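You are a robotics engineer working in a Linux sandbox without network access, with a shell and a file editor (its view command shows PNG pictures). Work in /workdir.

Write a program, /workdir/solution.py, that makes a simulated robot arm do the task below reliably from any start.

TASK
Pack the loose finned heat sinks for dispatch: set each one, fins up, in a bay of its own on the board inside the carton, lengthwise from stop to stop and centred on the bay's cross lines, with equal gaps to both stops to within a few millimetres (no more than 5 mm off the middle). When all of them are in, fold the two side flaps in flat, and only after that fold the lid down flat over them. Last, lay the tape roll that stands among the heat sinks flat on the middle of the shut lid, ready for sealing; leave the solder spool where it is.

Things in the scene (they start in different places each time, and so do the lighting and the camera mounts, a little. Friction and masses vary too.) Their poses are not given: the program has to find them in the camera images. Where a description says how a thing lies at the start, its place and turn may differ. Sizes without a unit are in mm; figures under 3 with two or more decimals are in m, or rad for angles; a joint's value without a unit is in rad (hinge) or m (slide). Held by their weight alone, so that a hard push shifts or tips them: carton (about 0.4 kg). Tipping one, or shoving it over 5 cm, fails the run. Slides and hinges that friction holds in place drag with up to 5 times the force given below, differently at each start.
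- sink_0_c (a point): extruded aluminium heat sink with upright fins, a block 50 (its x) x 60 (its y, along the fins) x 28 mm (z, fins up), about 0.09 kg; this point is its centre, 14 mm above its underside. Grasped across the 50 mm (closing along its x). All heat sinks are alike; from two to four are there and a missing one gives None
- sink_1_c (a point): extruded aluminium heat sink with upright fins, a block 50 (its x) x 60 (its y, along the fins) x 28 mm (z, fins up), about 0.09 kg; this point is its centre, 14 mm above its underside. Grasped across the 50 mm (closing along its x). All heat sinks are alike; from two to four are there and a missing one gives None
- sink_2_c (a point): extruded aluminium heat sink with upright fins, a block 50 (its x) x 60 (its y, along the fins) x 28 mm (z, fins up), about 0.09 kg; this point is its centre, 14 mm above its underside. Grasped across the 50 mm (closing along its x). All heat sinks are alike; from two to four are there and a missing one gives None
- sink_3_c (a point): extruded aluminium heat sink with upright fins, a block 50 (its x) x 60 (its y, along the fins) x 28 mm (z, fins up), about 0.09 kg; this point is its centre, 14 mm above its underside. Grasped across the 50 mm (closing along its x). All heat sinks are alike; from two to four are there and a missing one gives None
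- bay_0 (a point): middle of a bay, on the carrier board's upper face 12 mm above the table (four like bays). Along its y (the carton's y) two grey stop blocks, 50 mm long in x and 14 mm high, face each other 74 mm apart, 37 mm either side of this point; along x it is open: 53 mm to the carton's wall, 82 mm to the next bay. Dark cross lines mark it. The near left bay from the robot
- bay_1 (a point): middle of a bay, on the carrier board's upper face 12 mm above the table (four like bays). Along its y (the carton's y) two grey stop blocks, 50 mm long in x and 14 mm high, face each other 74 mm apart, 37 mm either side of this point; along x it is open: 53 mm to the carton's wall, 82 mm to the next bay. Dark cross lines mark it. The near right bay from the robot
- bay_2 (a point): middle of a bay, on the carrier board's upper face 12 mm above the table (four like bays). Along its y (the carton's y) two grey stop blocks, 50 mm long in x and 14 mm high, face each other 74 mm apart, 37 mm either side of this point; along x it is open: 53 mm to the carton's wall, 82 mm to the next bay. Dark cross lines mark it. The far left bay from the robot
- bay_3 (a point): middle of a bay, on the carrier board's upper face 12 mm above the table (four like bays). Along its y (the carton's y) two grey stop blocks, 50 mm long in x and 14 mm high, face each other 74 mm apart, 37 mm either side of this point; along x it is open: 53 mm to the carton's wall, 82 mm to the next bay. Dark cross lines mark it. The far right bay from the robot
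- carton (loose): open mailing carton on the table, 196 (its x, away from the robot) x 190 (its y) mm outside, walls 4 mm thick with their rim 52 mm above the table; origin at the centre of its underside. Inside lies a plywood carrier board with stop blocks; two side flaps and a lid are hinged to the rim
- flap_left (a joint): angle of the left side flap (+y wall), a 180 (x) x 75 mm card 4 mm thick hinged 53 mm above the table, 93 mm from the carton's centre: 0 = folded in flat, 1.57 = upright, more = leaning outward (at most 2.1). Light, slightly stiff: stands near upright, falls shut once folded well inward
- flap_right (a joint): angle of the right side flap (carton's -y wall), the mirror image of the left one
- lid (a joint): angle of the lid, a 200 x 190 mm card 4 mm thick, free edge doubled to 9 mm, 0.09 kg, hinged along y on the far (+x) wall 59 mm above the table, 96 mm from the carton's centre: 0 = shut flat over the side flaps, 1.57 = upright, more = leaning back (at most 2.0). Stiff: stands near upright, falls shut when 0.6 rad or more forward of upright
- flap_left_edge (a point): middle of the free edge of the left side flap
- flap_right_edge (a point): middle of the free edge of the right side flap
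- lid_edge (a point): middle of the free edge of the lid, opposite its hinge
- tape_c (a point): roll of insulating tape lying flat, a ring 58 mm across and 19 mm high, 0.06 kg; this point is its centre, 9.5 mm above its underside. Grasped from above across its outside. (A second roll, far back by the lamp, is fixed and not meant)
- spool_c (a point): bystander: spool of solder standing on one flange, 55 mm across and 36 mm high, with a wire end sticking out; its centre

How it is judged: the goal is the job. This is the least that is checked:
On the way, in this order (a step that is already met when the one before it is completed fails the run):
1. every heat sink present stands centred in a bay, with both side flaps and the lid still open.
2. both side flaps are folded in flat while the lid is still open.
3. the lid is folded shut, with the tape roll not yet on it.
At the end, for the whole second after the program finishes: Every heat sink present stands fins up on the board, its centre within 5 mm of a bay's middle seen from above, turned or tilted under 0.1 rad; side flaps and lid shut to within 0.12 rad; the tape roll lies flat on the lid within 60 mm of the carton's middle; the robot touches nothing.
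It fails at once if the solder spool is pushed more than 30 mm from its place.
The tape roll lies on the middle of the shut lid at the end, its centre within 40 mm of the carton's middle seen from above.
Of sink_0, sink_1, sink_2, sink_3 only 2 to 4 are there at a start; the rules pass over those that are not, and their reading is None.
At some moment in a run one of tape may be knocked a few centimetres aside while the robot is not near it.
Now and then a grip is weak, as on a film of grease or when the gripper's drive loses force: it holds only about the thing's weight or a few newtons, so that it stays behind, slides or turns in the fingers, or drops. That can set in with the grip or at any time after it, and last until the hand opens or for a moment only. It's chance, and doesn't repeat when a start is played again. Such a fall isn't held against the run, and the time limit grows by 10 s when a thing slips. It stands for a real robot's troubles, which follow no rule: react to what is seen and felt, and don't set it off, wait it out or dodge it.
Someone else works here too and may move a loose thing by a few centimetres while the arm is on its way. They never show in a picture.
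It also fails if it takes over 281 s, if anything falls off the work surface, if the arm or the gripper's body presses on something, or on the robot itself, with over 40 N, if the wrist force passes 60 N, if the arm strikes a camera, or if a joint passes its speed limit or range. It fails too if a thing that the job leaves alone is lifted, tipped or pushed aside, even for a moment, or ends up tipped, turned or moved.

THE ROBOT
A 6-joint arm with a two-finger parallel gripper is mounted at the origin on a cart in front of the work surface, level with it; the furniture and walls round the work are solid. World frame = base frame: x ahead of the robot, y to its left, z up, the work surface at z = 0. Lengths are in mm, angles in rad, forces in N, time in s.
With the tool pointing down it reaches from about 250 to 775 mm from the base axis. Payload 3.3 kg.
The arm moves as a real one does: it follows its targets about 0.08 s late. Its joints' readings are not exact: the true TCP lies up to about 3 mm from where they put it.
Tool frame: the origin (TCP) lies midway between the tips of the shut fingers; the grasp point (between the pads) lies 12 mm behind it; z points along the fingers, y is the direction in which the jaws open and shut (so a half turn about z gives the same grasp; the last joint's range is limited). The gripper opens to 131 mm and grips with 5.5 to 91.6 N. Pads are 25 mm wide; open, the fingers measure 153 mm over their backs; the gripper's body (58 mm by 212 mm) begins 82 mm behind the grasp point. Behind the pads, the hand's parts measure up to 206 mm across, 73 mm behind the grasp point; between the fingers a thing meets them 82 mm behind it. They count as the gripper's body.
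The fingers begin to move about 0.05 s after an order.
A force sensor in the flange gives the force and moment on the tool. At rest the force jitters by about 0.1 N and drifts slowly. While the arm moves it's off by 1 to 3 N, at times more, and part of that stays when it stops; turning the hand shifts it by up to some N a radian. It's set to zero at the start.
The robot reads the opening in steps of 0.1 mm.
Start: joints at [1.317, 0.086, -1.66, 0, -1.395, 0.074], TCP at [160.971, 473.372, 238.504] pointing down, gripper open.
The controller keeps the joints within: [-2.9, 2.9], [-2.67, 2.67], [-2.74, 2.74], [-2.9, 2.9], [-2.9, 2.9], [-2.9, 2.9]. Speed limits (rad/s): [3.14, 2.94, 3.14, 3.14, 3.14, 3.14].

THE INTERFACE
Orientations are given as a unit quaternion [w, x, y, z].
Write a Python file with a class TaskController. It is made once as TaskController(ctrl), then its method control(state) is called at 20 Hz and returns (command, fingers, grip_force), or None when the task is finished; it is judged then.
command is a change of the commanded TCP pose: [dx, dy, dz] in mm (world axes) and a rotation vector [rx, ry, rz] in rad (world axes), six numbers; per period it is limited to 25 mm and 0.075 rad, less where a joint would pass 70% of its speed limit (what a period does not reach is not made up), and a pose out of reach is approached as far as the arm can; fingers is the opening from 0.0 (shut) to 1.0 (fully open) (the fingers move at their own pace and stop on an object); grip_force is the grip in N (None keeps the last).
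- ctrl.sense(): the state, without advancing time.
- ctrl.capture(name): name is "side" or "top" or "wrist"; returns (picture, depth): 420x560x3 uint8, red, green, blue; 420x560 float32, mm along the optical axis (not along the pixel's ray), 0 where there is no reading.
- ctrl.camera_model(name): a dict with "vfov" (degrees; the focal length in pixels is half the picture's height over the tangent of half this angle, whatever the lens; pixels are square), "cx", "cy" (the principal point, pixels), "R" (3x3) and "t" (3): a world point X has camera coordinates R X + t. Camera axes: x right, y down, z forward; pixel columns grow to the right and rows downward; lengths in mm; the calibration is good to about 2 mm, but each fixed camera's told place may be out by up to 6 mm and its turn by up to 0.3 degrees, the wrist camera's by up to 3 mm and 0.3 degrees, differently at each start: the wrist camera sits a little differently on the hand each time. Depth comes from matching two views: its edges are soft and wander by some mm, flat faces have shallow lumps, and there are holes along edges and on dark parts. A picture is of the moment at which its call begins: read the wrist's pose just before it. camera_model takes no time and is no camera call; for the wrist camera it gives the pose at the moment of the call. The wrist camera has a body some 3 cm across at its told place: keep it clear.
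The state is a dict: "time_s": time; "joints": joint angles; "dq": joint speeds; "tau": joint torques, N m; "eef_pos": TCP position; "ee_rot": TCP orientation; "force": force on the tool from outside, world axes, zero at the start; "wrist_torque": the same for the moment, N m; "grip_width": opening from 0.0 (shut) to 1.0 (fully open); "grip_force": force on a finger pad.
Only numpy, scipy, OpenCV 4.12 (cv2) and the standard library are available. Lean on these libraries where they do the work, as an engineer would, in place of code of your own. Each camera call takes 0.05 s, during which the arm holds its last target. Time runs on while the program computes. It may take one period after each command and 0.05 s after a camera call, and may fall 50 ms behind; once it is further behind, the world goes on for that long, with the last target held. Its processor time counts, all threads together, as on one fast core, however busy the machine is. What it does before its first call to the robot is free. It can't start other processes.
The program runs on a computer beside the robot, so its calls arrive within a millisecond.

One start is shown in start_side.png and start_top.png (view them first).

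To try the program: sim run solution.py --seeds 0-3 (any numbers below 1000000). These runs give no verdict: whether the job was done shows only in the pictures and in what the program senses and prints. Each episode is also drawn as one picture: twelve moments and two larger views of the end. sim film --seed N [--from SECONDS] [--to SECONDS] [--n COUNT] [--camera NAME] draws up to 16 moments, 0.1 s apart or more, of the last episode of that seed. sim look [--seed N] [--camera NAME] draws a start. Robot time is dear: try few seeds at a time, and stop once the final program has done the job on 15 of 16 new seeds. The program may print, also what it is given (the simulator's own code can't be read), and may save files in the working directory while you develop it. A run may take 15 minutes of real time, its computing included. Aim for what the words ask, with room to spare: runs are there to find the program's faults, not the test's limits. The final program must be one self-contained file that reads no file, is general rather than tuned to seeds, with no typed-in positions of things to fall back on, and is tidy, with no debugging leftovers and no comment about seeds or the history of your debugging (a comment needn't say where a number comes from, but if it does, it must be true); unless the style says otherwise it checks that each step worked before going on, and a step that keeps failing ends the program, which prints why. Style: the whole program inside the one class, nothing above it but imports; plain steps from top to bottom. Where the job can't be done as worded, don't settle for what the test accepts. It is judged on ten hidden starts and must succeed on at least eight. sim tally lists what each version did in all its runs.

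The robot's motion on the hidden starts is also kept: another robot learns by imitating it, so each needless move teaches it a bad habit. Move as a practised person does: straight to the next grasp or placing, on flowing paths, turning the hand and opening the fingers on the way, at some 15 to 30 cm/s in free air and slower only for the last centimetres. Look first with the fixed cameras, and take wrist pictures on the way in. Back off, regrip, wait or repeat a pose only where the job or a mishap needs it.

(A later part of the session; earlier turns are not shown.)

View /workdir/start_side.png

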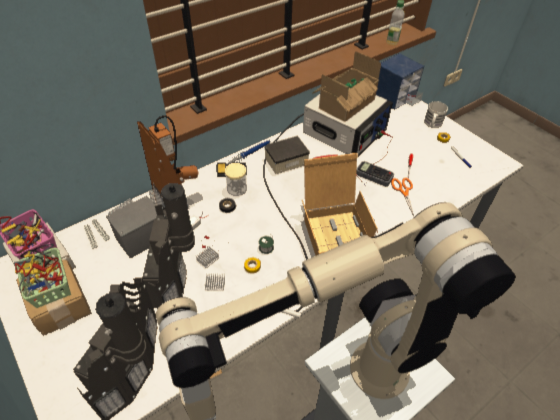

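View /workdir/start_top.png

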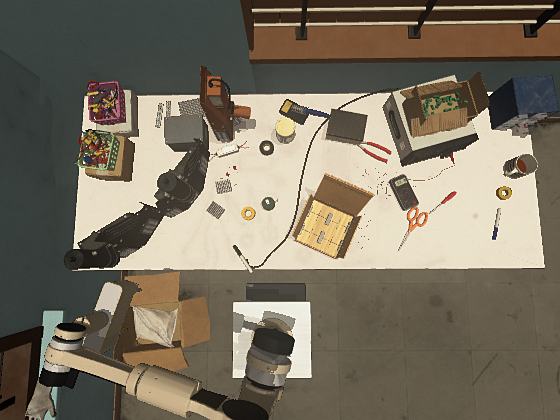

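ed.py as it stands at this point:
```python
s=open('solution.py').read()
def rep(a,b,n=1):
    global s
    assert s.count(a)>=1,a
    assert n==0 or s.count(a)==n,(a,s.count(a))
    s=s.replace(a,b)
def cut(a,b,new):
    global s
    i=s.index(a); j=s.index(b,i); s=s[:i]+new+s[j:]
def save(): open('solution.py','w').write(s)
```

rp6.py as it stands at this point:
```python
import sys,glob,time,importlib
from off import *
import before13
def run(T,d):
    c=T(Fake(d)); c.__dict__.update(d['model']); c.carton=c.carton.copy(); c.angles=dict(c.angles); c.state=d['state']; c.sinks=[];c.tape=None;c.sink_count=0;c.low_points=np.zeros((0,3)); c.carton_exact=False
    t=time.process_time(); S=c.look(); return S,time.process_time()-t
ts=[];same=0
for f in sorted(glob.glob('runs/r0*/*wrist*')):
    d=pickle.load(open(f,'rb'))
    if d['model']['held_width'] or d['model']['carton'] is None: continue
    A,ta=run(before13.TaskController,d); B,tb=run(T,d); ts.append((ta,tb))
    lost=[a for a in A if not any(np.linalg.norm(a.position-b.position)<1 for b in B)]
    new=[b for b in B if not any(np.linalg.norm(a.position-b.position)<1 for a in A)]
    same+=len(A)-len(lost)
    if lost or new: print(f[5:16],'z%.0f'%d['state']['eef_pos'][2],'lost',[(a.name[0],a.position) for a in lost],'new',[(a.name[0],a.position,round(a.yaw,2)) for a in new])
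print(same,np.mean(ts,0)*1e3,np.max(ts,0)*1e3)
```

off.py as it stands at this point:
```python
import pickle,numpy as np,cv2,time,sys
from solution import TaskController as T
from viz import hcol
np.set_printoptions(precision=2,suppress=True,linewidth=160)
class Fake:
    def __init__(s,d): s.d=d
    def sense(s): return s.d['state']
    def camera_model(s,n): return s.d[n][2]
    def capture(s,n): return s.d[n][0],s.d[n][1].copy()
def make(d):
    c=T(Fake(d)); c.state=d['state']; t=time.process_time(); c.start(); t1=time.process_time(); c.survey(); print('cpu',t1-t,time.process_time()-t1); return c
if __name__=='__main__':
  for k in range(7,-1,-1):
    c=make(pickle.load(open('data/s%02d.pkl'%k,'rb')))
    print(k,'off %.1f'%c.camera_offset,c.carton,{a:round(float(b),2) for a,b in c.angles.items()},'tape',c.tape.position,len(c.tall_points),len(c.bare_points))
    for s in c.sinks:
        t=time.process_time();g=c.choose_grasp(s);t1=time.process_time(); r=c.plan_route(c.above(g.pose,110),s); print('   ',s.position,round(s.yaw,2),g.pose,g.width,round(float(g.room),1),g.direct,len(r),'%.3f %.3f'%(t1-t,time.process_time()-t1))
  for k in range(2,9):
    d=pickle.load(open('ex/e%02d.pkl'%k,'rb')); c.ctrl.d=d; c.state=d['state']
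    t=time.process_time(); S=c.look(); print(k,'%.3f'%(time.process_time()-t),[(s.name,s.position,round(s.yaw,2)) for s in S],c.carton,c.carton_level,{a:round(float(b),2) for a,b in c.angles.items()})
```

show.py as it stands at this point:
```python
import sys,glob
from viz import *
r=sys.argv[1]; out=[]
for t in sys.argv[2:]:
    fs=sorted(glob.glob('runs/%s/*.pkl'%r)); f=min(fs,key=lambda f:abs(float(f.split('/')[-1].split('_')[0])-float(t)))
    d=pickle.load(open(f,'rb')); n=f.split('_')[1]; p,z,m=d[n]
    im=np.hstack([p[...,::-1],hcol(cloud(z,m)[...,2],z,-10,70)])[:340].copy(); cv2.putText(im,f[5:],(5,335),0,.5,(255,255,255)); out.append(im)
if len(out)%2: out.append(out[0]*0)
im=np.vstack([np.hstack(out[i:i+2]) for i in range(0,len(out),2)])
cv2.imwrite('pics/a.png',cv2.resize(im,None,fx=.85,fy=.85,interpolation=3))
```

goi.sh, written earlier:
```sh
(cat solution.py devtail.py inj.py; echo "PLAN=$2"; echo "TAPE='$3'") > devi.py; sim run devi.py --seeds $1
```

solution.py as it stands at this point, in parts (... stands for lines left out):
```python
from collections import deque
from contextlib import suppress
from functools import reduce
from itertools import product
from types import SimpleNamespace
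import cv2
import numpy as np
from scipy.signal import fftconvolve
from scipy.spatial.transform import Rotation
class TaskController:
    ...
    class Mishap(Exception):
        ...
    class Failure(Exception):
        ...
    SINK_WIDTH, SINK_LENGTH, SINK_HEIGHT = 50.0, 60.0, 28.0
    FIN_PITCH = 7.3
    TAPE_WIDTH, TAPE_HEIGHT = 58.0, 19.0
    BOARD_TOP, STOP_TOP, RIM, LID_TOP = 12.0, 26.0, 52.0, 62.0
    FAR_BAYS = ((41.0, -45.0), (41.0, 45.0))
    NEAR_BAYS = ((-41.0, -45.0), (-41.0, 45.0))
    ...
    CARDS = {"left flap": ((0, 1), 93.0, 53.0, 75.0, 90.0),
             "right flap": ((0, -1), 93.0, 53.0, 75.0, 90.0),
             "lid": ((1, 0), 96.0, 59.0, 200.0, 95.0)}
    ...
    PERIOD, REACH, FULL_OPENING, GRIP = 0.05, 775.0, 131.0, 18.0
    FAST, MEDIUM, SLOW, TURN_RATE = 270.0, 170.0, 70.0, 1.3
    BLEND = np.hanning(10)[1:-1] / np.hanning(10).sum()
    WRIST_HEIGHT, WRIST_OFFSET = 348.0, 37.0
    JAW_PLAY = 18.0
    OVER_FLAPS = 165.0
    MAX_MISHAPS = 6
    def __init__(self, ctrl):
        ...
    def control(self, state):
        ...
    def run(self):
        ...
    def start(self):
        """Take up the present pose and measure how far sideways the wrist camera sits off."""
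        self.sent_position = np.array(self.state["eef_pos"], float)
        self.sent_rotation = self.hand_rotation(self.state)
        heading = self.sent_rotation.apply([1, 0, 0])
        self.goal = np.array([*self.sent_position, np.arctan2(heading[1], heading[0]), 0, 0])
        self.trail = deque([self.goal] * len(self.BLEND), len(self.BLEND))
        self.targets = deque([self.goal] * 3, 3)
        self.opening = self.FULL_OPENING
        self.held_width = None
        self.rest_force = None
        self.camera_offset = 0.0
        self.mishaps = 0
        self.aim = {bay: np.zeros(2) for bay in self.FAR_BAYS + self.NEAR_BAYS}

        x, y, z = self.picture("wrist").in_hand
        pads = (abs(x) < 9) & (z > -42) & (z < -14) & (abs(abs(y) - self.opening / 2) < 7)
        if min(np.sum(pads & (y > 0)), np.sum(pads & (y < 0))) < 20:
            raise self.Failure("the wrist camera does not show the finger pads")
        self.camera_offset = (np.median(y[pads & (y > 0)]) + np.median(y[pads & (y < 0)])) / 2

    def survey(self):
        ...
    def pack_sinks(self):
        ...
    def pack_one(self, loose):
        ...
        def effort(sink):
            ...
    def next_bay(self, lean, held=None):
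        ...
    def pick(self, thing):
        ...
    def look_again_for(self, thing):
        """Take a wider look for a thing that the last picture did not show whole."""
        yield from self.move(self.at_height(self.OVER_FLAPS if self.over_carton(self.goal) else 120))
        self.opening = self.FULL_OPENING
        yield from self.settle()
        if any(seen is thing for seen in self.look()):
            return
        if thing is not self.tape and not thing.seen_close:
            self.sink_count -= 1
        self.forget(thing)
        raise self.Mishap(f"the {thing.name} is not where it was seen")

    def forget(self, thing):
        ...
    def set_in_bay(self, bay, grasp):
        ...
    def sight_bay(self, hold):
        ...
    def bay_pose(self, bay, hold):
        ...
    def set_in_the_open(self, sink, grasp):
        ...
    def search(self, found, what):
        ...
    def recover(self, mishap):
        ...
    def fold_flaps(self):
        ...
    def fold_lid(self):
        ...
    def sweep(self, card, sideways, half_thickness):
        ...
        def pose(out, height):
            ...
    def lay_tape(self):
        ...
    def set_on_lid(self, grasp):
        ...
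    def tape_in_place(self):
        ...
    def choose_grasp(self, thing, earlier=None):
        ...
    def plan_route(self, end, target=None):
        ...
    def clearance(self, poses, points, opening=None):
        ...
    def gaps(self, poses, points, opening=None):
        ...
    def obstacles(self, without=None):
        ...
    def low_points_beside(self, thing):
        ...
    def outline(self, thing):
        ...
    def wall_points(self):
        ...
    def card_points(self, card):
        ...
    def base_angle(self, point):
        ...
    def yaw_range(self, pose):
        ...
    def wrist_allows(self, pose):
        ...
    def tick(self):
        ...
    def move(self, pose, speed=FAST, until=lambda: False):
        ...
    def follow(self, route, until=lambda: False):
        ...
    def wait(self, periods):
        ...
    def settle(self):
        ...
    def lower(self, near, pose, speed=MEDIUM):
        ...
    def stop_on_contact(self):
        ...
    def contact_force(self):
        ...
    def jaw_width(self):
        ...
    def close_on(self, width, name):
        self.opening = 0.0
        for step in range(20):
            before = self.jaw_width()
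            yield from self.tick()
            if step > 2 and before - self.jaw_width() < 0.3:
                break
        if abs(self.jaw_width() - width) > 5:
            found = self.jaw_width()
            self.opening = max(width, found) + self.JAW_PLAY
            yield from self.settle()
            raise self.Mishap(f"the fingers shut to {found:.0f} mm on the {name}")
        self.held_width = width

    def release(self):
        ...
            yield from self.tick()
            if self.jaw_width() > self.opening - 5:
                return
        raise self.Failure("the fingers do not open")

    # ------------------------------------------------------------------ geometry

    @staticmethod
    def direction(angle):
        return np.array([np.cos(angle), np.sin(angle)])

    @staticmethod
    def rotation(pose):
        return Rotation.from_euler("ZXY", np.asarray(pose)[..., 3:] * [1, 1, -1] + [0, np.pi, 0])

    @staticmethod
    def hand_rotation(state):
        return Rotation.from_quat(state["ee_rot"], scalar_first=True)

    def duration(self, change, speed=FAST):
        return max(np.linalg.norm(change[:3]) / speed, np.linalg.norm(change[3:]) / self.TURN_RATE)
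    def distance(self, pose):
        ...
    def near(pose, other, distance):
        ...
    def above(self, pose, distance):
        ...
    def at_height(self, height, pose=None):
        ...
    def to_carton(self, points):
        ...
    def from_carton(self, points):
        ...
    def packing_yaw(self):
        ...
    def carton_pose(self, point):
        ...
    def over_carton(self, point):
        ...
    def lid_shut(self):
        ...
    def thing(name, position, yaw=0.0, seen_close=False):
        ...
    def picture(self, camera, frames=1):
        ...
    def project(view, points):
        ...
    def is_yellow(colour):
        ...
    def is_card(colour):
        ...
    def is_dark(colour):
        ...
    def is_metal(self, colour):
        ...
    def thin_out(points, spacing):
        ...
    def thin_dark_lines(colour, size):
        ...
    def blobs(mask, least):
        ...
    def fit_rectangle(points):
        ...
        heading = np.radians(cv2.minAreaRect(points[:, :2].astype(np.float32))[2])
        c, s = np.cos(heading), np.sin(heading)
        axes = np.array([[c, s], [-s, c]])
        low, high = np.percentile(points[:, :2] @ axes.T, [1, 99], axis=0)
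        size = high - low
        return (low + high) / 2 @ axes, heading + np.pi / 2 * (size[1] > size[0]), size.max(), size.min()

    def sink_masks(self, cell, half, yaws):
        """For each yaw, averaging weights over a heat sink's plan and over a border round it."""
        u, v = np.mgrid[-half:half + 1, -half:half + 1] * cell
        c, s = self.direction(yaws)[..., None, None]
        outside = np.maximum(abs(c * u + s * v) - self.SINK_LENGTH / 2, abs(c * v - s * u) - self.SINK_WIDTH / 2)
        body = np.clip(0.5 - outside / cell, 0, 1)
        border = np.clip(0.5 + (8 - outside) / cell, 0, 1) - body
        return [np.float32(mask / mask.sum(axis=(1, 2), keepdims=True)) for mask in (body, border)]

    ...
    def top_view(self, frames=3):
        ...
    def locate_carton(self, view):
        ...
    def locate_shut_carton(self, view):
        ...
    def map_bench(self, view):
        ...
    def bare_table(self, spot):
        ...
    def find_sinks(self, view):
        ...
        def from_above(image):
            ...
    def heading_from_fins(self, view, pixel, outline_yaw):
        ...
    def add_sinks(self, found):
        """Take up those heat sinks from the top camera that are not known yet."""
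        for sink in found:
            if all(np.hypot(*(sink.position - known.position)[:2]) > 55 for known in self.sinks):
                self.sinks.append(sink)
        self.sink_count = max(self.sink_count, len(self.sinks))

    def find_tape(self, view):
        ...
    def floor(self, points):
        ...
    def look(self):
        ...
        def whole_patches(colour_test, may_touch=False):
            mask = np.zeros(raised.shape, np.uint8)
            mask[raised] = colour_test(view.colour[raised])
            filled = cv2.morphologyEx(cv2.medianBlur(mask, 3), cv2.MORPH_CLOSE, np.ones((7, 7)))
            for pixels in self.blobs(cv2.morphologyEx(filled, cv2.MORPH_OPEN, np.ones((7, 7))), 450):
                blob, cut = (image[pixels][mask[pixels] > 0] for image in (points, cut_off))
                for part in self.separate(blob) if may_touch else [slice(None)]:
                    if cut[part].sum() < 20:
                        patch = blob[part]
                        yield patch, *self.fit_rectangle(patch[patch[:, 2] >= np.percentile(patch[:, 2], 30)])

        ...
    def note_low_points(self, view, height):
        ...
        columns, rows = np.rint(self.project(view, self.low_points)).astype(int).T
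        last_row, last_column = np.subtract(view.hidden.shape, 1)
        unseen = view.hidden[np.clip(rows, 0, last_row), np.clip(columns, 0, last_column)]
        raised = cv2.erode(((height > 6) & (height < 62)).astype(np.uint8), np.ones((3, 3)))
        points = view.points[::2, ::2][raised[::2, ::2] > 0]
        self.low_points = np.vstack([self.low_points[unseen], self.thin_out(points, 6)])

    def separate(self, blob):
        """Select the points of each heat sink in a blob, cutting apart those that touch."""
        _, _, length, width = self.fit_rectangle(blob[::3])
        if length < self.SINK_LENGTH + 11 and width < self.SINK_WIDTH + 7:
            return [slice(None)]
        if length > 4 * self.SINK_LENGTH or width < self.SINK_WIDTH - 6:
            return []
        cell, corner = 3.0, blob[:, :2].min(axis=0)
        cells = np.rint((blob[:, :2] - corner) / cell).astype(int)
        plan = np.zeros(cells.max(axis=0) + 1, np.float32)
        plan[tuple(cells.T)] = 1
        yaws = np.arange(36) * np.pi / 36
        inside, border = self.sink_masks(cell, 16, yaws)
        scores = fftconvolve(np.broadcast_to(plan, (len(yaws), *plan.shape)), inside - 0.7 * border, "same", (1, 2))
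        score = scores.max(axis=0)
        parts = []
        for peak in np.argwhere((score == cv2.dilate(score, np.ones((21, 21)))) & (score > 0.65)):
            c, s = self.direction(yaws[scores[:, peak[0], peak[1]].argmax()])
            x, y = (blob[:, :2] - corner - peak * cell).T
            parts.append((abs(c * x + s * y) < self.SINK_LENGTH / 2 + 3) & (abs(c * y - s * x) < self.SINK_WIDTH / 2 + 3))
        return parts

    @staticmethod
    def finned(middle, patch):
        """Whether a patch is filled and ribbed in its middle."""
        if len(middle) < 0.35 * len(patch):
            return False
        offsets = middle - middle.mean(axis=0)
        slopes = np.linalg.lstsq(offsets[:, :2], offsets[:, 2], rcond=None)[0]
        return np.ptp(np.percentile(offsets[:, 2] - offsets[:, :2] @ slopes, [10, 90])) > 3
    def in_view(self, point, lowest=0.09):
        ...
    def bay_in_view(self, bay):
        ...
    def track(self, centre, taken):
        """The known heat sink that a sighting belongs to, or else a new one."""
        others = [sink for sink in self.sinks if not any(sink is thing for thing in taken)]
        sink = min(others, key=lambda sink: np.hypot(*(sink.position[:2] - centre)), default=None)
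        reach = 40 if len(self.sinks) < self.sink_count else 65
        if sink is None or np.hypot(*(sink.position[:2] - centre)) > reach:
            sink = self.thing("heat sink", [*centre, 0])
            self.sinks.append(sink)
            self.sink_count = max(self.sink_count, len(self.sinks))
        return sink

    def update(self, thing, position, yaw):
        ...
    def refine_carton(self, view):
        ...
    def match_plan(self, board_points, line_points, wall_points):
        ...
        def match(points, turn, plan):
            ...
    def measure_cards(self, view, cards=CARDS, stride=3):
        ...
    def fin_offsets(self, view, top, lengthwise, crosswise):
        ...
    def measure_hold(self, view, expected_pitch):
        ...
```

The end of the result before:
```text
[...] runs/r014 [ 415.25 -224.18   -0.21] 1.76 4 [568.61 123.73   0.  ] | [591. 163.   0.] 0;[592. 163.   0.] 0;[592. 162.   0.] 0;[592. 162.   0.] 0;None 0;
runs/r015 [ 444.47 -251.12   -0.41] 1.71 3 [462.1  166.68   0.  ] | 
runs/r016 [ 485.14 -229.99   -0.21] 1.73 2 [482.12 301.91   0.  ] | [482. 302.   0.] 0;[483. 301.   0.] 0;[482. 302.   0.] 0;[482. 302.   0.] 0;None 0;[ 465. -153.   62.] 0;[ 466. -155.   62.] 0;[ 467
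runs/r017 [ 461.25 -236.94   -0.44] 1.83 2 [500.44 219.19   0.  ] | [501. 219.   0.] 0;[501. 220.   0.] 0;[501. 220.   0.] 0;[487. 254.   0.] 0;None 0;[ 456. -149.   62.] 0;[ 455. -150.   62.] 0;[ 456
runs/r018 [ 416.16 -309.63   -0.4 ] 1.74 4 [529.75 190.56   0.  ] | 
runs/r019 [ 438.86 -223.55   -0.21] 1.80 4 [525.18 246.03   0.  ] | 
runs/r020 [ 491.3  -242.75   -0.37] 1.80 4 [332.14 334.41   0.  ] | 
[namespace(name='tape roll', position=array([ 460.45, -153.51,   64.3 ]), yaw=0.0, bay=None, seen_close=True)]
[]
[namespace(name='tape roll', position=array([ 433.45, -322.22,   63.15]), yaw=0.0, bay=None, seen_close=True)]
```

```bash
cd /workdir && cat > p14.py <<'EOF'
from ed import *
rep('''                        patch = blob[part]
                        yield patch, *self.fit_rectangle(patch[patch[:, 2] >= np.percentile(patch[:, 2], 30)])
''','''                        yield blob[part], *self.fit_top(blob[part])
''')
rep('self.fit_rectangle(blob[::3])','self.fit_top(blob)')
rep('''    def sink_masks(''','''    def fit_top(self, points):
        return self.fit_rectangle(points[points[:, 2] >= np.percentile(points[:, 2], 30)])

    def sink_masks(''')
rep('cut[part].sum() < 20','cut[part].sum() < 25')
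rep('''            self.sink_count -= 1
''','''            self.sink_count -= 1
            self.vain_trips.append(thing.position)
''')
rep('''        self.mishaps = 0
''','''        self.mishaps = 0
        self.vain_trips = []
''')
cut('''        """Take up those heat sinks from''','''                self.sinks.append(sink)
        self.sink_count = max(self.sink_count, len(self.sinks))

    def find_tape''','''        """Take up new heat sinks from the top camera, except where two close looks found none."""
        for sink in found:
            known = any(np.hypot(*(sink.position - other.position)[:2]) < 55 for other in self.sinks)
            if not known and sum(np.linalg.norm(sink.position - spot) < 25 for spot in self.vain_trips) < 2:
''')
save()
EOF
python3 p14.py; python3 rp6.py
cat > dbg.py <<'EOF'
import sys,glob
from off import *
for a in sys.argv[1:]:
    f=glob.glob('runs/%s*wrist*'%a)[0]; d=pickle.load(open(f,'rb'))
    c=T(Fake(d)); c.__dict__.update(d['model']); c.state=d['state']; c.sinks=[];c.tape=None;c.sink_count=0;c.low_points=np.zeros((0,3)); c.carton_exact=False
    ft,sp,fi=c.fit_top,c.separate,c.finned
    def g(p): q=ft(p); print('  fit',len(p),q[0],np.array(q[1:])); return q
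    def h(b): r=sp(b); print(' parts',len(r)); return r
    def k(m,p): r=fi(m,p); print('  finned',r,len(m)/len(p)); return r
    c.fit_top,c.separate,c.finned=g,h,k
    print(a); c.look()
EOF
python3 dbg.py r020/003.04 r020/003.79
```

```text
r018/008.98 z120 lost [] new [('h', array([550.37,  16.71,   3.98]), np.float64(0.2))]
r019/016.61 z165 lost [('h', array([ 393.69, -268.63,   23.38]))] new []
r019/017.21 z153 lost [('h', array([ 393.74, -269.61,   23.38]))] new []
r019/017.56 z105 lost [('h', array([ 391.29, -267.26,   23.57]))] new []
r020/002.69 z126 lost [] new [('h', array([468.68,  77.7 ,   1.08]), np.float64(1.64))]
r020/004.29 z120 lost [] new [('h', array([469.19,  77.37,   1.17]), np.float64(1.66))]
637 [42.58 43.49] [147.39 142.72]
r020/003.04
  fit 4500 [656.36 -16.03] [ 1.62 60.31 39.07]
 parts 1
  fit 5875 [664.72  85.5 ] [ 1.43 60.33 39.36]
 parts 1
  fit 7667 [471.66  96.73] [  1.46 102.18  53.48]
 parts 1
  fit 5322 [469.58  72.76] [ 1.65 51.1  48.08]
  fit 4949 [562.01  83.12] [ 0.79 46.62 45.82]
 parts 1
  fit 4949 [562.01  83.12] [ 0.79 46.62 45.82]
  fit 1482 [303.18 107.07] [ 0.59 55.67 12.17]
 parts 1
r020/003.79
  fit 3996 [663.18 -15.3 ] [ 1.66 60.51 51.95]
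 parts 1
  fit 3996 [663.18 -15.3 ] [ 1.66 60.51 51.95]
  finned True 0.4512012012012012
  fit 5101 [669.59  85.05] [ 1.39 60.3  48.29]
 parts 1
  fit 5101 [669.59  85.05] [ 1.39 60.3  48.29]
  finned True 0.4352087825916487
  fit 8067 [484.74 110.93] [  1.19 138.6   67.35]
 parts 2
  fit 3727 [469.18  72.94] [ 1.65 49.92 48.09]
  fit 2852 [508.11 151.3 ] [ 1.87 49.51 47.15]
  fit 3362 [561.2   81.93] [ 0.09 45.72 41.84]
 parts 1
  fit 833 [289.15  98.2 ] [ 0.55 42.99 12.24]
 parts 1
```

```bash
cd /workdir && cat > dbg2.py <<'EOF'
import sys,glob
from off import *
ims=[]
for a in sys.argv[1:]:
    f=glob.glob('runs/%s*wrist*'%a)[0]; d=pickle.load(open(f,'rb'))
    c=T(Fake(d)); c.__dict__.update(d['model']); c.state=d['state']; c.sinks=[];c.tape=None;c.sink_count=0;c.low_points=np.zeros((0,3)); c.carton_exact=False
    sp=c.separate
    def h(b):
        r=sp(b)
        if len(r) and not isinstance(r[0],slice):
            im=np.zeros((500,500,3),np.uint8); q=((b[:,:2]-b[:,:2].min(0))*3+10).astype(int).clip(0,498)
            col=np.zeros((len(b),3)); col[:,1]=b[:,2]*9
            for p in r: col[p,2]=200
            for dx in(0,1):
              for dy in (0,1): im[q[:,0]+dx,q[:,1]+dy]=col.clip(0,255)
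            ims.append(im)
        return r
    c.separate=h; c.look()
cv2.imwrite('pics/a.png',np.hstack(ims))
EOF
python3 dbg2.py r020/003.04 r020/003.79 r020/004.29
```

View /workdir/pics/a.png

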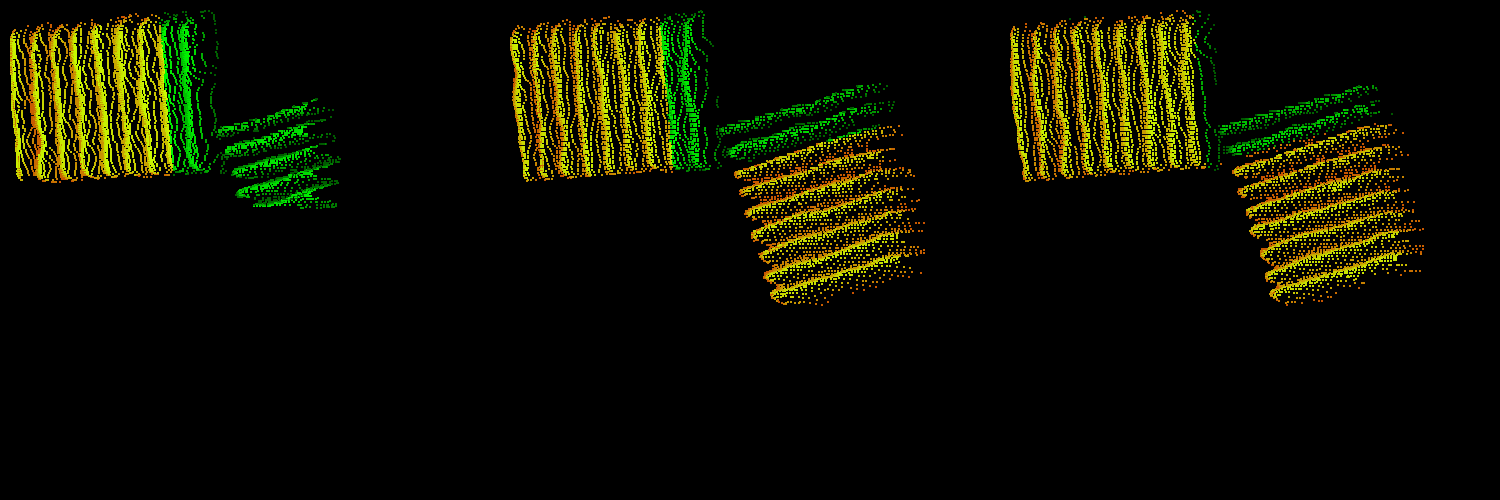

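```bash
cd /workdir && sed 's/^        score = scores.max(axis=0)$/        score = scores.max(axis=0); print(plan.shape,scores.shape,scores.max(axis=(1,2)).round(2),plan.astype(int)[:,:45])/' solution.py > sol_dbg.py && sed 's/^from off import \*/from off import *\nfrom sol_dbg import TaskController as T/' dbg.py > dbg3.py && python3 dbg3.py r020/003.04
```

```text
r020/003.04
  fit 4500 [656.36 -16.03] [ 1.62 60.31 39.07]
 parts 1
  fit 5875 [664.72  85.5 ] [ 1.43 60.33 39.36]
 parts 1
  fit 7667 [471.66  96.73] [  1.46 102.18  53.48]
(23, 38) (36, 23, 38) [0.73 0.74 0.74 0.71 0.67 0.64 0.62 0.61 0.6  0.61 0.61 0.62 0.62 0.63 0.64 0.65 0.66 0.68 0.72 0.73 0.71 0.69 0.67 0.65 0.65 0.65 0.64 0.64 0.63 0.63 0.62
 0.61 0.62 0.64 0.67 0.71] [[0 0 0 0 0 0 0 0 0 0 0 0 0 1 1 0 1 1 1 1 1 1 1 1 0 0 0 0 0 0 0 0 0 0 0 0 0 0]
 [0 0 0 0 1 0 0 0 1 1 0 1 1 1 1 1 1 1 1 1 1 1 1 1 0 0 0 0 0 0 0 0 0 0 0 0 0 0]
 [1 1 1 1 1 1 1 1 1 1 1 1 1 1 1 1 1 1 1 1 1 1 0 1 0 0 0 0 0 0 0 0 0 0 0 0 0 0]
 [1 1 1 1 1 1 1 1 1 1 1 1 1 1 1 1 1 1 1 1 1 1 1 1 0 0 0 0 0 0 0 0 0 0 0 0 0 0]
 [1 1 1 1 1 1 1 1 1 1 1 1 1 1 1 1 1 1 1 1 1 1 0 1 0 0 0 0 0 0 0 0 0 0 0 0 0 0]
 [1 1 1 1 1 1 1 1 1 1 1 1 1 1 1 1 1 1 1 1 1 1 0 1 0 0 0 0 0 0 0 0 0 0 0 0 0 0]
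 [1 1 1 1 1 1 1 1 1 1 1 1 1 1 1 1 1 1 1 1 1 1 1 1 0 0 0 0 0 0 0 0 0 0 0 0 0 0]
 [1 1 1 1 1 1 1 1 1 1 1 1 1 1 1 1 1 1 1 1 1 1 1 1 0 0 0 0 0 0 0 0 0 0 0 0 0 0]
 [1 1 1 1 1 1 1 1 1 1 1 1 1 1 1 1 1 1 1 1 1 1 0 1 0 0 0 0 0 0 0 0 0 0 0 0 0 0]
 [1 1 1 1 1 1 1 1 1 1 1 1 1 1 1 1 1 1 1 1 1 1 1 0 0 0 0 0 0 0 0 0 0 0 0 0 0 0]
 [1 1 1 1 1 1 1 1 1 1 1 1 1 1 1 1 1 1 1 1 1 1 1 0 0 0 0 0 0 0 0 0 0 1 1 0 0 0]
 [1 1 1 1 1 1 1 1 1 1 1 1 1 1 1 1 1 1 1 1 1 1 1 1 0 0 0 0 0 0 1 1 1 1 1 1 1 0]
 [1 1 1 1 1 1 1 1 1 1 1 1 1 1 1 1 1 1 1 1 1 1 0 1 0 0 0 1 1 1 1 1 1 1 1 1 1 0]
 [1 1 1 1 1 1 1 1 1 1 1 1 1 1 1 1 1 1 1 1 1 1 0 1 1 1 1 1 1 1 1 1 1 1 1 0 0 0]
 [0 1 1 1 1 1 1 1 1 1 1 1 1 1 1 1 1 1 1 1 1 1 1 1 1 1 0 1 1 1 1 1 1 1 1 1 1 0]
 [0 1 1 1 1 1 1 1 1 1 1 1 1 1 1 1 1 1 1 1 1 1 1 0 1 1 1 1 1 1 1 1 1 1 1 1 0 0]
 [0 1 1 1 1 1 1 1 1 1 1 1 1 1 1 1 1 1 1 1 1 1 1 1 1 1 1 1 1 1 1 1 1 1 1 1 1 0]
 [0 1 1 1 1 1 1 1 1 1 1 1 1 1 1 1 1 1 1 1 1 1 1 1 1 1 1 1 1 1 1 1 1 1 1 1 1 1]
 [0 1 1 1 1 1 1 1 1 1 1 1 1 1 1 1 1 1 1 1 1 1 1 1 1 1 1 1 1 1 1 1 1 1 1 0 0 0]
 [0 1 0 1 1 1 1 1 1 1 1 1 1 0 0 0 0 0 0 0 0 0 0 0 0 0 1 1 1 1 1 1 1 1 1 1 1 0]
 [0 0 0 0 0 0 0 0 0 0 0 0 0 0 0 0 0 0 0 0 0 0 0 0 0 1 1 1 1 1 1 1 1 1 1 1 0 0]
 [0 0 0 0 0 0 0 0 0 0 0 0 0 0 0 0 0 0 0 0 0 0 0 0 0 1 1 1 1 1 1 1 1 1 1 1 1 0]
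 [0 0 0 0 0 0 0 0 0 0 0 0 0 0 0 0 0 0 0 0 0 0 0 0 0 0 0 1 1 1 1 1 1 1 1 1 1 0]]
 parts 1
  fit 5322 [469.58  72.76] [ 1.65 51.1  48.08]
  fit 4949 [562.01  83.12] [ 0.79 46.62 45.82]
 parts 1
  fit 4949 [562.01  83.12] [ 0.79 46.62 45.82]
  fit 1482 [303.18 107.07] [ 0.59 55.67 12.17]
 parts 1
```

```bash
cd /workdir && cat > p15.py <<'EOF'
from ed import *
cut('''    def separate(''','''    @staticmethod
    def finned(''','''    def separate(self, blob):
        """Select the points of each heat sink in a blob, cutting apart those that touch."""
        top = self.upper_part(blob)
        _, _, length, width = self.fit_rectangle(top)
        if length < self.SINK_LENGTH + 11 and width < self.SINK_WIDTH + 7:
            return [slice(None)]
        if length > 4 * self.SINK_LENGTH or width < self.SINK_WIDTH - 6:
            return []
        cell, corner = 2.5, top[:, :2].min(axis=0) - 8
        cells = np.rint((top[:, :2] - corner) / cell).astype(int)
        plan = np.zeros(cells.max(axis=0) + 4, np.float32)
        plan[tuple(cells.T)] = 1
        plan = cv2.morphologyEx(plan, cv2.MORPH_CLOSE, np.ones((3, 3)))
        yaws = np.arange(36) * np.pi / 36
        inside, border = self.sink_masks(cell, 19, yaws)
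        scores = fftconvolve(np.dstack([plan] * len(yaws)), np.dstack(inside - 0.7 * border), "same", (0, 1))
        score = scores.max(axis=2)
        parts = []
        for peak in np.argwhere((score == cv2.dilate(score, np.ones((25, 25)))) & (score > 0.68)):
            c, s = self.direction(yaws[scores[tuple(peak)].argmax()])
            offsets = (blob[:, :2] - corner - peak * cell) @ [[c, -s], [s, c]]
            parts.append(np.all(abs(offsets) < [self.SINK_LENGTH / 2 + 4, self.SINK_WIDTH / 2 + 4], axis=1))
        return parts

''')
rep('*self.fit_top(blob[part])','*self.fit_rectangle(self.upper_part(blob[part]))')
rep('''    def fit_top(self, points):
        return self.fit_rectangle(points[points[:, 2] >= np.percentile(points[:, 2], 30)])
''','''    @staticmethod
    def upper_part(points):
        """A thing's points without the skirt that soft depth edges give it."""
        return points[points[:, 2] >= np.percentile(points[:, 2], 30)]
''')
save()
EOF
python3 p15.py; python3 rp6.py; sed -i 's/c.fit_top/c.fit_rectangle/g' dbg.py; python3 dbg.py r020/003.79;  python3 dbg2.py r020/003.04 r020/003.79 r020/004.29
```

```text
r018/008.98 z120 lost [] new [('h', array([550.37,  16.71,   3.98]), np.float64(0.2))]
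r019/016.61 z165 lost [('h', array([ 393.69, -268.63,   23.38]))] new []
r019/017.21 z153 lost [('h', array([ 393.74, -269.61,   23.38]))] new []
r019/017.56 z105 lost [('h', array([ 391.29, -267.26,   23.57]))] new []
r020/002.69 z126 lost [] new [('h', array([468.76,  77.84,   1.08]), np.float64(1.66))]
r020/003.04 z76 lost [] new [('h', array([469.47,  78.  ,   1.26]), np.float64(1.65))]
r020/003.79 z119 lost [] new [('h', array([468.96,  78.22,   1.15]), np.float64(1.65)), ('h', array([500.91, 149.29,   1.15]), np.float64(0.29))]
r020/004.29 z120 lost [] new [('h', array([469.13,  78.66,   1.17]), np.float64(1.65)), ('h', array([500.6 , 149.15,   1.17]), np.float64(0.28))]
r020/005.34 z124 lost [] new [('h', array([499.63, 150.49,   1.61]), np.float64(0.3))]
637 [38.84 41.63] [129.49 141.61]
r020/003.79
  fit 2797 [663.18 -15.3 ] [ 1.66 60.51 51.95]
 parts 1
  fit 2797 [663.18 -15.3 ] [ 1.66 60.51 51.95]
  finned True 0.4512012012012012
  fit 3571 [669.59  85.05] [ 1.39 60.3  48.29]
 parts 1
  fit 3571 [669.59  85.05] [ 1.39 60.3  48.29]
  finned True 0.4352087825916487
  fit 5647 [484.74 110.93] [  1.19 138.6   67.35]
 parts 2
  fit 3156 [468.96  78.22] [ 1.65 60.39 47.67]
  finned True 0.48325571080062096
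  fit 2455 [500.91 149.29] [ 0.29 61.62 49.75]
  finned True 0.4861705161106359
  fit 2353 [561.2   81.93] [ 0.09 45.72 41.84]
 parts 1
  fit 583 [289.15  98.2 ] [ 0.55 42.99 12.24]
 parts 1
```

```bash
cd /workdir && cat > rp7.py <<'EOF'
import sys,glob
from off import *
exec(open('rp4.py').read().split('for r in')[0].replace('from off import *',''))
fs=sorted(glob.glob('runs/r018/*.pkl')); c=T(F2(fs[:4])); c.state=c.ctrl.sense(); c.start(); c.survey(); c.sinks=[]
for f in fs[-3:]:
    c.ctrl=F2([f]); c.__dict__.update(c.ctrl.q[0]['model']); c.goal=c.carton_pose([0,40,160]); S=c.look()
    s=[k for k in c.sinks if not k.bay][0]; g=c.choose_grasp(s); print(g)
    for n,o in dict(tall=c.tall_points,low=c.low_points_beside(s),wall=c.wall_points(),**{k:c.card_points(k) for k in c.CARDS}).items():
        G=c.gaps([g.pose],o,68)[0]; print('  ',n,G.min().round(1),c.to_carton(o[G.argmin()]),o[G.argmin(),2].round())
c.low_points=np.zeros((0,3))
for lid in (1.7,1.8):
  c.angles['lid']=lid
  for p in [(45,45),(37,45),(41,49),(50,48),(-45,49),(-37,41),(0,45),(60,45),(-60,45)]:
    s.position=c.from_carton([*p,12]); s.yaw=c.packing_yaw()+.03; g=c.choose_grasp(s); print(lid,p,g.pose[3:],g.height,g.width,g.room)
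EOF
python3 rp7.py
```

```text
namespace(pose=array([ 474.64, -285.08,   35.25,   -1.86,    0.36,    0.  ]), height=20.6, width=50.0, direct=True, cost=np.float64(75.43495188474164), room=np.float64(-7.105159759521484))
   tall 218.6 [365.57 186.79] 65.0
   low -7.1 [ 0.36 42.43] 43.0
   wall 9.5 [95. 46.] 55.0
   left flap 22.2 [ 67.5  102.57] 114.0
   right flap 56.1 [ -45.  -112.2] 112.0
   lid 3.0 [110.9   23.75] 167.0
namespace(pose=array([ 475.62, -285.74,   35.18,   -1.86,    0.36,    0.  ]), height=20.6, width=50.0, direct=True, cost=np.float64(68.99938518337895), room=np.float64(-6.073308944702148))
   tall 218.3 [366.08 186.53] 65.0
   low -6.1 [ 3.36 49.77] 35.0
   wall 8.2 [95. 46.] 55.0
   left flap 22.0 [ 67.5  102.41] 114.0
   right flap 55.2 [ -45.  -112.2] 112.0
   lid 1.8 [111.   47.5] 167.0
namespace(pose=array([ 475.57, -286.16,   34.98,   -1.84,    0.36,    0.  ]), height=20.6, width=50.0, direct=True, cost=np.float64(69.89389728673375), room=np.float64(-6.211887359619141))
   tall 219.6 [365.79 187.54] 65.0
   low -6.2 [ 2.19 40.13] 40.0
   wall 8.0 [95. 46.] 54.0
   left flap 21.2 [ 90.   105.26] 129.0
   right flap 54.2 [ -45.  -112.2] 112.0
   lid 1.4 [110.77  47.5 ] 167.0
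1.7 (45, 45) [-1.95  0.48  0.  ] 16.8 50.0 8.390800476074219
1.7 (37, 45) [-1.95  0.48  0.  ] 16.8 50.0 12.020347595214844
1.7 (41, 49) [-1.95  0.48  0.  ] 16.8 50.0 10.181678771972656
1.7 (50, 48) [-1.95  0.48  0.  ] 16.8 50.0 5.556873321533203
1.7 (-45, 49) [-1.95 -0.12  0.  ] 13.2 50.0 7.459098815917969
1.7 (-37, 41) [-1.95  0.    0.  ] 12 50.0 12.363990783691406
1.7 (0, 45) [-1.95  0.24  0.  ] 14.4 50.0 20.568008422851562
1.7 (60, 45) [-1.95  0.48  0.  ] 16.8 50.0 -3.229267120361328
1.7 (-60, 45) [-1.95 -0.24  0.  ] 14.4 50.0 -4.9624176025390625
1.8 (45, 45) [-1.95  0.48  0.  ] 16.8 50.0 8.390800476074219
1.8 (37, 45) [-1.95  0.36  0.  ] 15.6 50.0 9.643302917480469
1.8 (41, 49) [-1.95  0.48  0.  ] 16.8 50.0 10.181678771972656
1.8 (50, 48) [-1.95  0.48  0.  ] 16.8 50.0 5.556873321533203
1.8 (-45, 49) [-1.95 -0.12  0.  ] 13.2 50.0 7.459098815917969
1.8 (-37, 41) [-1.95  0.    0.  ] 12 50.0 12.363990783691406
1.8 (0, 45) [-1.95  0.12  0.  ] 13.2 50.0 13.498680114746094
1.8 (60, 45) [-1.95  0.48  0.  ] 16.8 50.0 -3.229267120361328
1.8 (-60, 45) [-1.95 -0.36  0.  ] 15.6 50.0 -3.6909332275390625
```

```bash
cd /workdir && cat > p16.py <<'EOF'
from ed import *
rep('if abs(self.jaw_width() - width) > 5:','if not width - 5 < self.jaw_width() < width + 8:')
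save()
EOF
python3 p16.py; awk 'length>115{print FILENAME": "FNR": "length}' solution.py; python3 -m pyflakes solution.py 2>&1 | head
cat >> inj.py <<'EOF'
    def start(s):
        super().start()
        if 'bias' in TAPE: s.aim[s.FAR_BAYS[0]][:]=(5.5,0); s.aim[s.NEAR_BAYS[0]][:]=(-5.5,0)
EOF
sh goi.sh 14 "[]" bias; sh goi.sh 13 "['in','skip','skip','high','x']" table
```

```text
seed 14: ran (45.01 s, 0.11 s of it while the program computed)
  peaks (forces smoothed over 0.04 s; joint_speed as a share of its limit): {'wrist_N': 32.15, 'joint_speed': 0.31}; upsets: ['tape knocked at 21.6 s']
  printed:
    runs/r021
    9.2 s: the heat sink does not stand centred in its bay
    11.3 s: the hand met something on its way down
    14.3 s: the hand met something on its way down
    17.2 s: the hand met something on its way down
    20.2 s: the hand met something on its way down
    23.1 s: the hand met something on its way down
    26.1 s: the hand met something on its way down
    29.0 s: the hand met something on its way down
    32.0 s: the hand met something on its way down
    34.9 s: the hand met something on its way down
    37.9 s: the hand met something on its way down
    40.8 s: the hand met something on its way down
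    43.7 s: the hand met something on its way down
    Stopped: too many mishaps, the last one: the hand met something on its way down
    n 4 err [None, None, None, None] tape [  9.08 481.53] [1.93 1.82 1.83]
seed 14 drawn, picture: /workdir/pics/film_31_14.png
1 run
seed 13: ran (11.58 s, 0.08 s of it while the program computed)
  peaks (forces smoothed over 0.04 s; joint_speed as a share of its limit): {'wrist_N': 3.32, 'joint_speed': 0.35}; upsets: ['sink_0 was moved 32 mm at 1.7 s']
  printed:
    runs/r022
    drop in 5.9 [-12.31  65.88] 177.081174625944
    6.3 s: the load slipped out of the fingers
    Stopped: a heat sink is lost, or lies overturned or askew
    n 4 err [None, None, None] tape [-358.99  478.01] [1.84 1.82 1.81]
seed 13 drawn, picture: /workdir/pics/film_32_13.png
1 run
```

```bash
cd /workdir && sed -n 14,50p runs/r021/log.txt | cut -c1-240; awk '$1>10.7&&$1<11.5' runs/r021/traj.txt | cut -d' ' -f1-10,14-18; cat runs/r022/log.txt | tail -15 | cut -c1-200;  python3 show.py r021 10.2 10.6; cp pics/a.png pics/b.png; python3 show.py r022 6.9 8.3 9.7 11.3
```

View /workdir/pics/a.png

View /workdir/pics/b.png

```text
6.16 hold namespace(centre=array([ 1.14,  0.  , -1.57]), pitch=np.float64(-0.0), roll=0.0)
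6.16 route [array([ 466.09, -283.46,  175.  ,   -1.78,    0.34,    0.  ])] 0.004
6.86 cards [1.93 1.81 1.84]
6.86 carton True [ 433.34 -231.47] -0.206 0.1
6.86 hold namespace(centre=array([ 0.98,  0.  , -1.73]), pitch=np.float64(-0.0), roll=0.0)
7.81 release [ 467.79 -283.62   33.26   -1.78    0.34    0.  ] [-0.02  0.31  0.28] [ 0.52  0.81 -0.7 ]
8.61 cards [1.93 1.81 1.84]
8.61 carton True [ 433.21 -231.84] -0.206 0.4
8.61 look [ 446.23 -277.46   98.67] [('h', array([ 469.19, -284.67,   11.75]), 1.37, None, array([ 46.02, -44.36]))]
8.91 cards [1.93 1.81 1.83]
8.91 carton True [ 433.54 -231.47] -0.205 0.3
8.91 look [ 432.91 -274.94  154.65] [('h', array([ 470.09, -284.4 ,   11.59]), 1.37, None, array([ 46.55, -44.39]))]
9.21 MISHAP the heat sink does not stand centred in its bay
9.66 cards [1.93 1.81 1.83]
9.66 carton True [ 433.53 -231.42] -0.204 0.4
9.66 look [ 432.04 -275.96  165.92] [('h', array([ 470.24, -284.52,   11.57]), 1.36, None, array([ 46.72, -44.55]))]
9.66 route [array([ 418.28, -273.59,  130.37,   -1.78,    0.48,    0.  ])] 0.004
10.11 cards [1.93 1.82 1.84]
10.11 carton True [ 433.44 -231.68] -0.205 0.3
10.11 look [ 424.66 -274.73  132.57] [('h', array([ 469.85, -284.71,   11.51]), 1.37, None, array([ 46.43, -44.52]))]
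10.46 cards [1.93 1.81 1.84]
10.46 carton True [ 433.26 -232.16] -0.208 0.3
10.46 look [ 439.47 -280.02   81.38] [('h', array([ 469.42, -284.85,   11.67]), 1.36, None, array([ 46.25, -44.09]))]
11.26 MISHAP the hand met something on its way down
12.46 cards [1.93 1.82 1.84]
12.46 carton True [ 434.43 -231.57] -0.202 0.2
12.46 look [ 468.89 -284.19  166.12] []
12.46 route [array([ 417.47, -273.84,  130.47,   -1.78,    0.48,    0.  ])] 0.012
13.06 cards [1.93 1.82 1.83]
13.06 carton True [ 434.24 -232.  ] -0.200 0.3
13.06 look [ 427.17 -273.27  130.08] [('h', array([ 470.65, -284.82,   11.48]), 1.37, None, array([ 46.17, -44.54]))]
13.46 cards [1.93 1.82 1.83]
13.46 carton True [ 433.94 -232.45] -0.201 0.4
13.46 look [ 442.38 -279.14   75.9 ] [('h', array([ 470.66, -285.29,   11.69]), 1.37, None, array([ 46.52, -44.45]))]
14.26 MISHAP the hand met something on its way down
15.46 cards [1.93 1.82 1.83]
15.46 carton True [ 435.24 -231.85] -0.195 0.1
10.708 453.299 -282.679 58.544 457.98 -282.397 51.175 -1.776 0.48 0.0 1.267 0.389 -0.239 67.947 0.0
10.758 455.278 -282.798 55.461 459.369 -282.704 48.33 -1.778 0.48 0.0 0.957 1.398 -0.711 67.947 0.0
10.808 456.776 -282.834 52.675 460.893 -283.036 45.257 -1.779 0.48 0.0 0.665 0.651 0.099 67.947 0.0
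10.858 458.306 -282.916 50.092 462.449 -283.37 42.166 -1.78 0.48 0.0 0.944 1.054 0.016 67.947 0.0
10.908 460.007 -283.084 47.405 463.999 -283.699 39.114 -1.78 0.48 0.0 0.074 1.375 0.946 67.947 0.0
10.958 461.772 -283.278 44.477 465.508 -284.019 36.152 -1.78 0.48 0.0 0.816 0.86 0.245 67.947 0.0
11.008 463.459 -283.477 41.3 466.874 -284.309 33.469 -1.78 0.48 0.0 1.385 1.499 0.705 67.947 0.0
11.058 465.046 -283.708 38.102 467.982 -284.543 31.293 -1.78 0.48 0.0 1.105 0.744 0.908 67.947 0.0
11.108 466.434 -283.937 35.013 468.757 -284.708 29.772 -1.78 0.48 0.0 1.103 0.694 0.508 67.947 0.0
11.158 467.559 -284.106 32.296 469.197 -284.801 28.907 -1.78 0.48 0.0 0.201 0.285 0.269 67.947 0.0
11.208 468.339 -284.21 30.187 468.339 -284.21 31.187 -1.78 0.48 0.0 -4.205 2.638 10.302 67.947 6.562
11.258 468.971 -284.471 29.76 468.339 -284.21 31.405 -1.78 0.48 0.0 -10.506 6.736 26.504 67.947 13.535
11.308 469.236 -284.543 30.07 468.339 -284.21 32.39 -1.78 0.48 0.0 -7.392 2.213 11.367 67.947 5.875
11.358 469.484 -284.606 30.52 468.339 -284.21 34.769 -1.78 0.48 0.0 0.705 0.517 0.458 67.947 0.037
11.408 469.749 -284.699 31.136 468.339 -284.21 38.951 -1.78 0.48 0.0 0.456 1.47 -0.56 67.947 0.0
11.458 469.819 -285.044 32.669 468.339 -284.21 44.935 -1.78 0.48 0.0 0.749 0.31 -0.92 67.947 0.0
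5.88 carton True [ 483.22 -243.78] -0.386 0.7
5.88 hold namespace(centre=array([ 1.12,  0.  , -1.66]), pitch=np.float64(-0.0), roll=0.0)
5.88 route [array([ 502.9 , -299.12,  175.  ,   -1.96,    0.32,    0.  ])] 0.008
6.33 MISHAP the load slipped out of the fingers
6.78 cards [1.84 1.82 1.81]
6.78 carton True [ 485.11 -243.4 ] -0.385 1.3
6.78 look [ 503.39 -306.08  164.39] []
6.78 route [array([ 395.67, -304.24,  231.28,   -1.96,    0.  ,    0.  ])] 0.004
7.83 carton True [ 485.11 -243.4 ] -0.385 1.3
7.83 look [ 396.54 -303.41  233.21] []
7.83 route [array([ 489.14, -180.28,  231.28,   -1.96,    0.  ,    0.  ])] 0.004
8.98 carton True [ 485.11 -243.4 ] -0.385 1.3
8.98 look [ 489.01 -180.37  231.21] []
8.98 route [array([547.29, -63.58, 211.28,  -1.96,   0.  ,   0.  ])] 0.012
10.08 look [546.48 -63.   211.52] [('h', array([661.28, -11.09,   1.48]), 1.66, None, '')]
```

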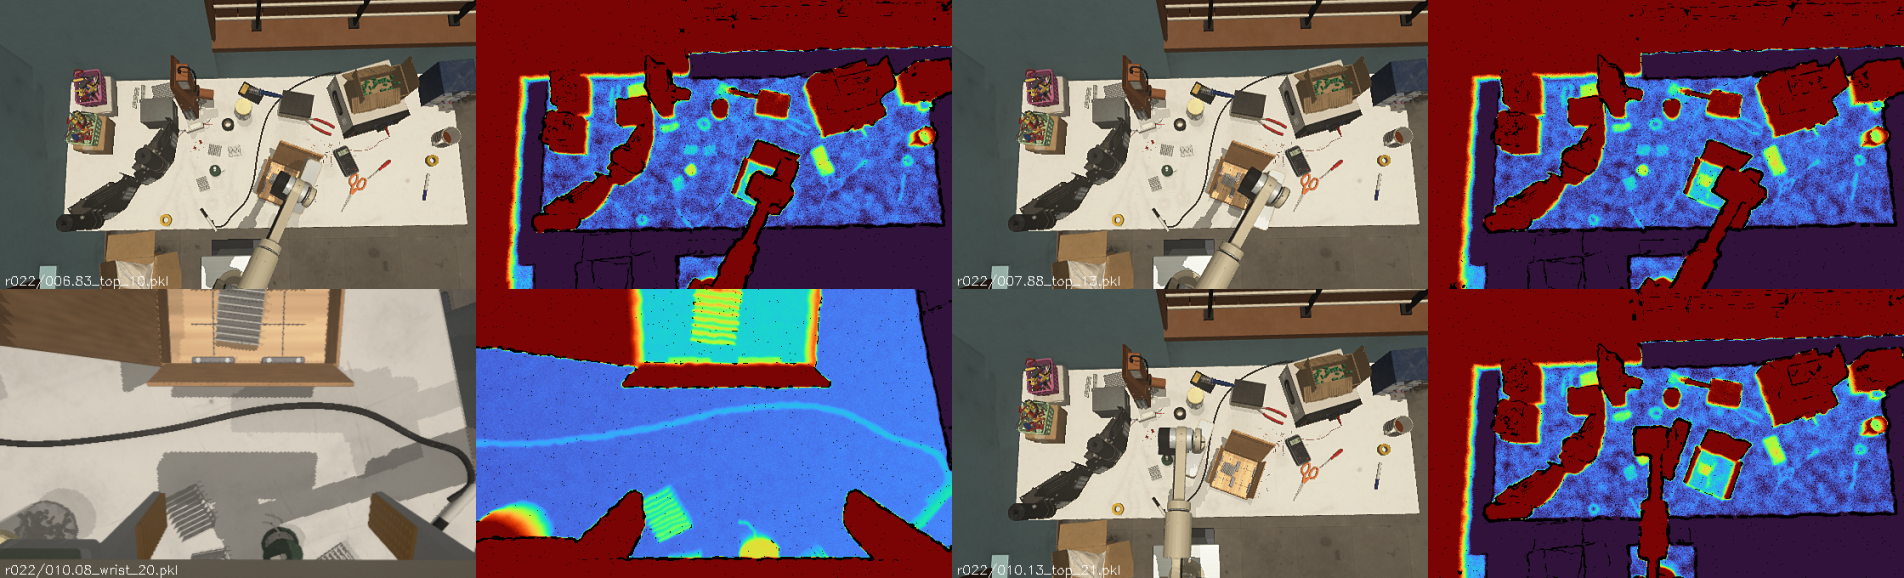

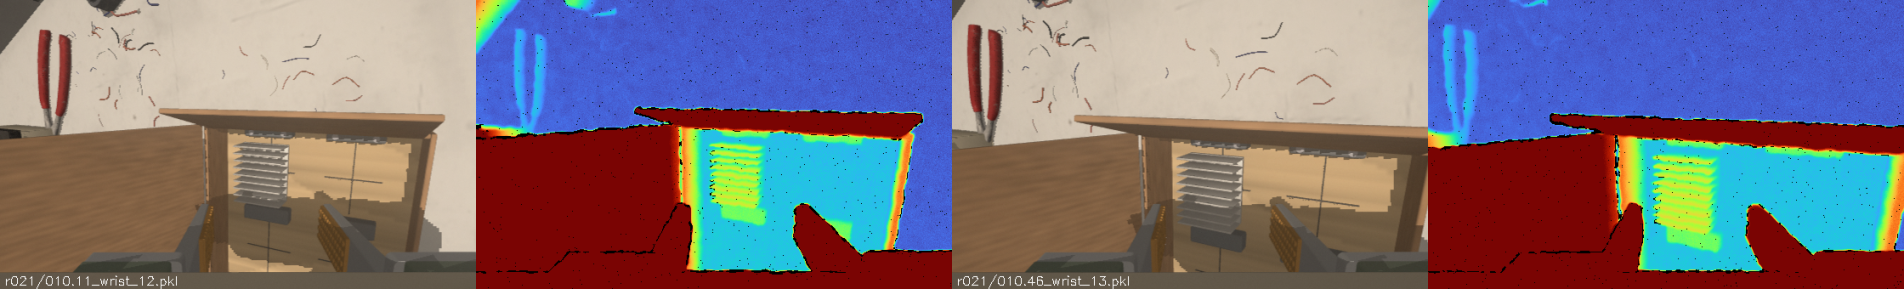

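```bash
cd /workdir && python3 dbg.py r022/006.78 r022/007.83 r022/008.98; python3 show.py r022 7.8 8.96
```

View /workdir/pics/a.png

```text
r022/006.78
  fit 421 [ 715.14 -582.08] [ 1.81 40.11  6.22]
 parts 1
  fit 2472 [ 631.79 -529.83] [ 2.67 78.43 44.47]
 parts 1
  fit 2630 [ 807.7  -535.34] [  0.26 156.22   3.65]
 parts 0
  fit 369 [ 750.76 -454.81] [ 1.05 81.33  9.68]
 parts 0
  fit 982 [ 511.74 -224.54] [ 1.37 41.01 28.04]
 parts 1
r022/007.83
  fit 3538 [ 595.35 -550.48] [  0.39 115.57  49.99]
 parts 1
  fit 1494 [ 506.6  -217.73] [ 1.05 47.2  47.15]
 parts 1
  fit 1494 [ 506.6  -217.73] [ 1.05 47.2  47.15]
r022/008.98
  fit 2048 [ 505.23 -215.5 ] [ 1.08 53.61 47.06]
 parts 1
  fit 2048 [ 505.23 -215.5 ] [ 1.08 53.61 47.06]
```

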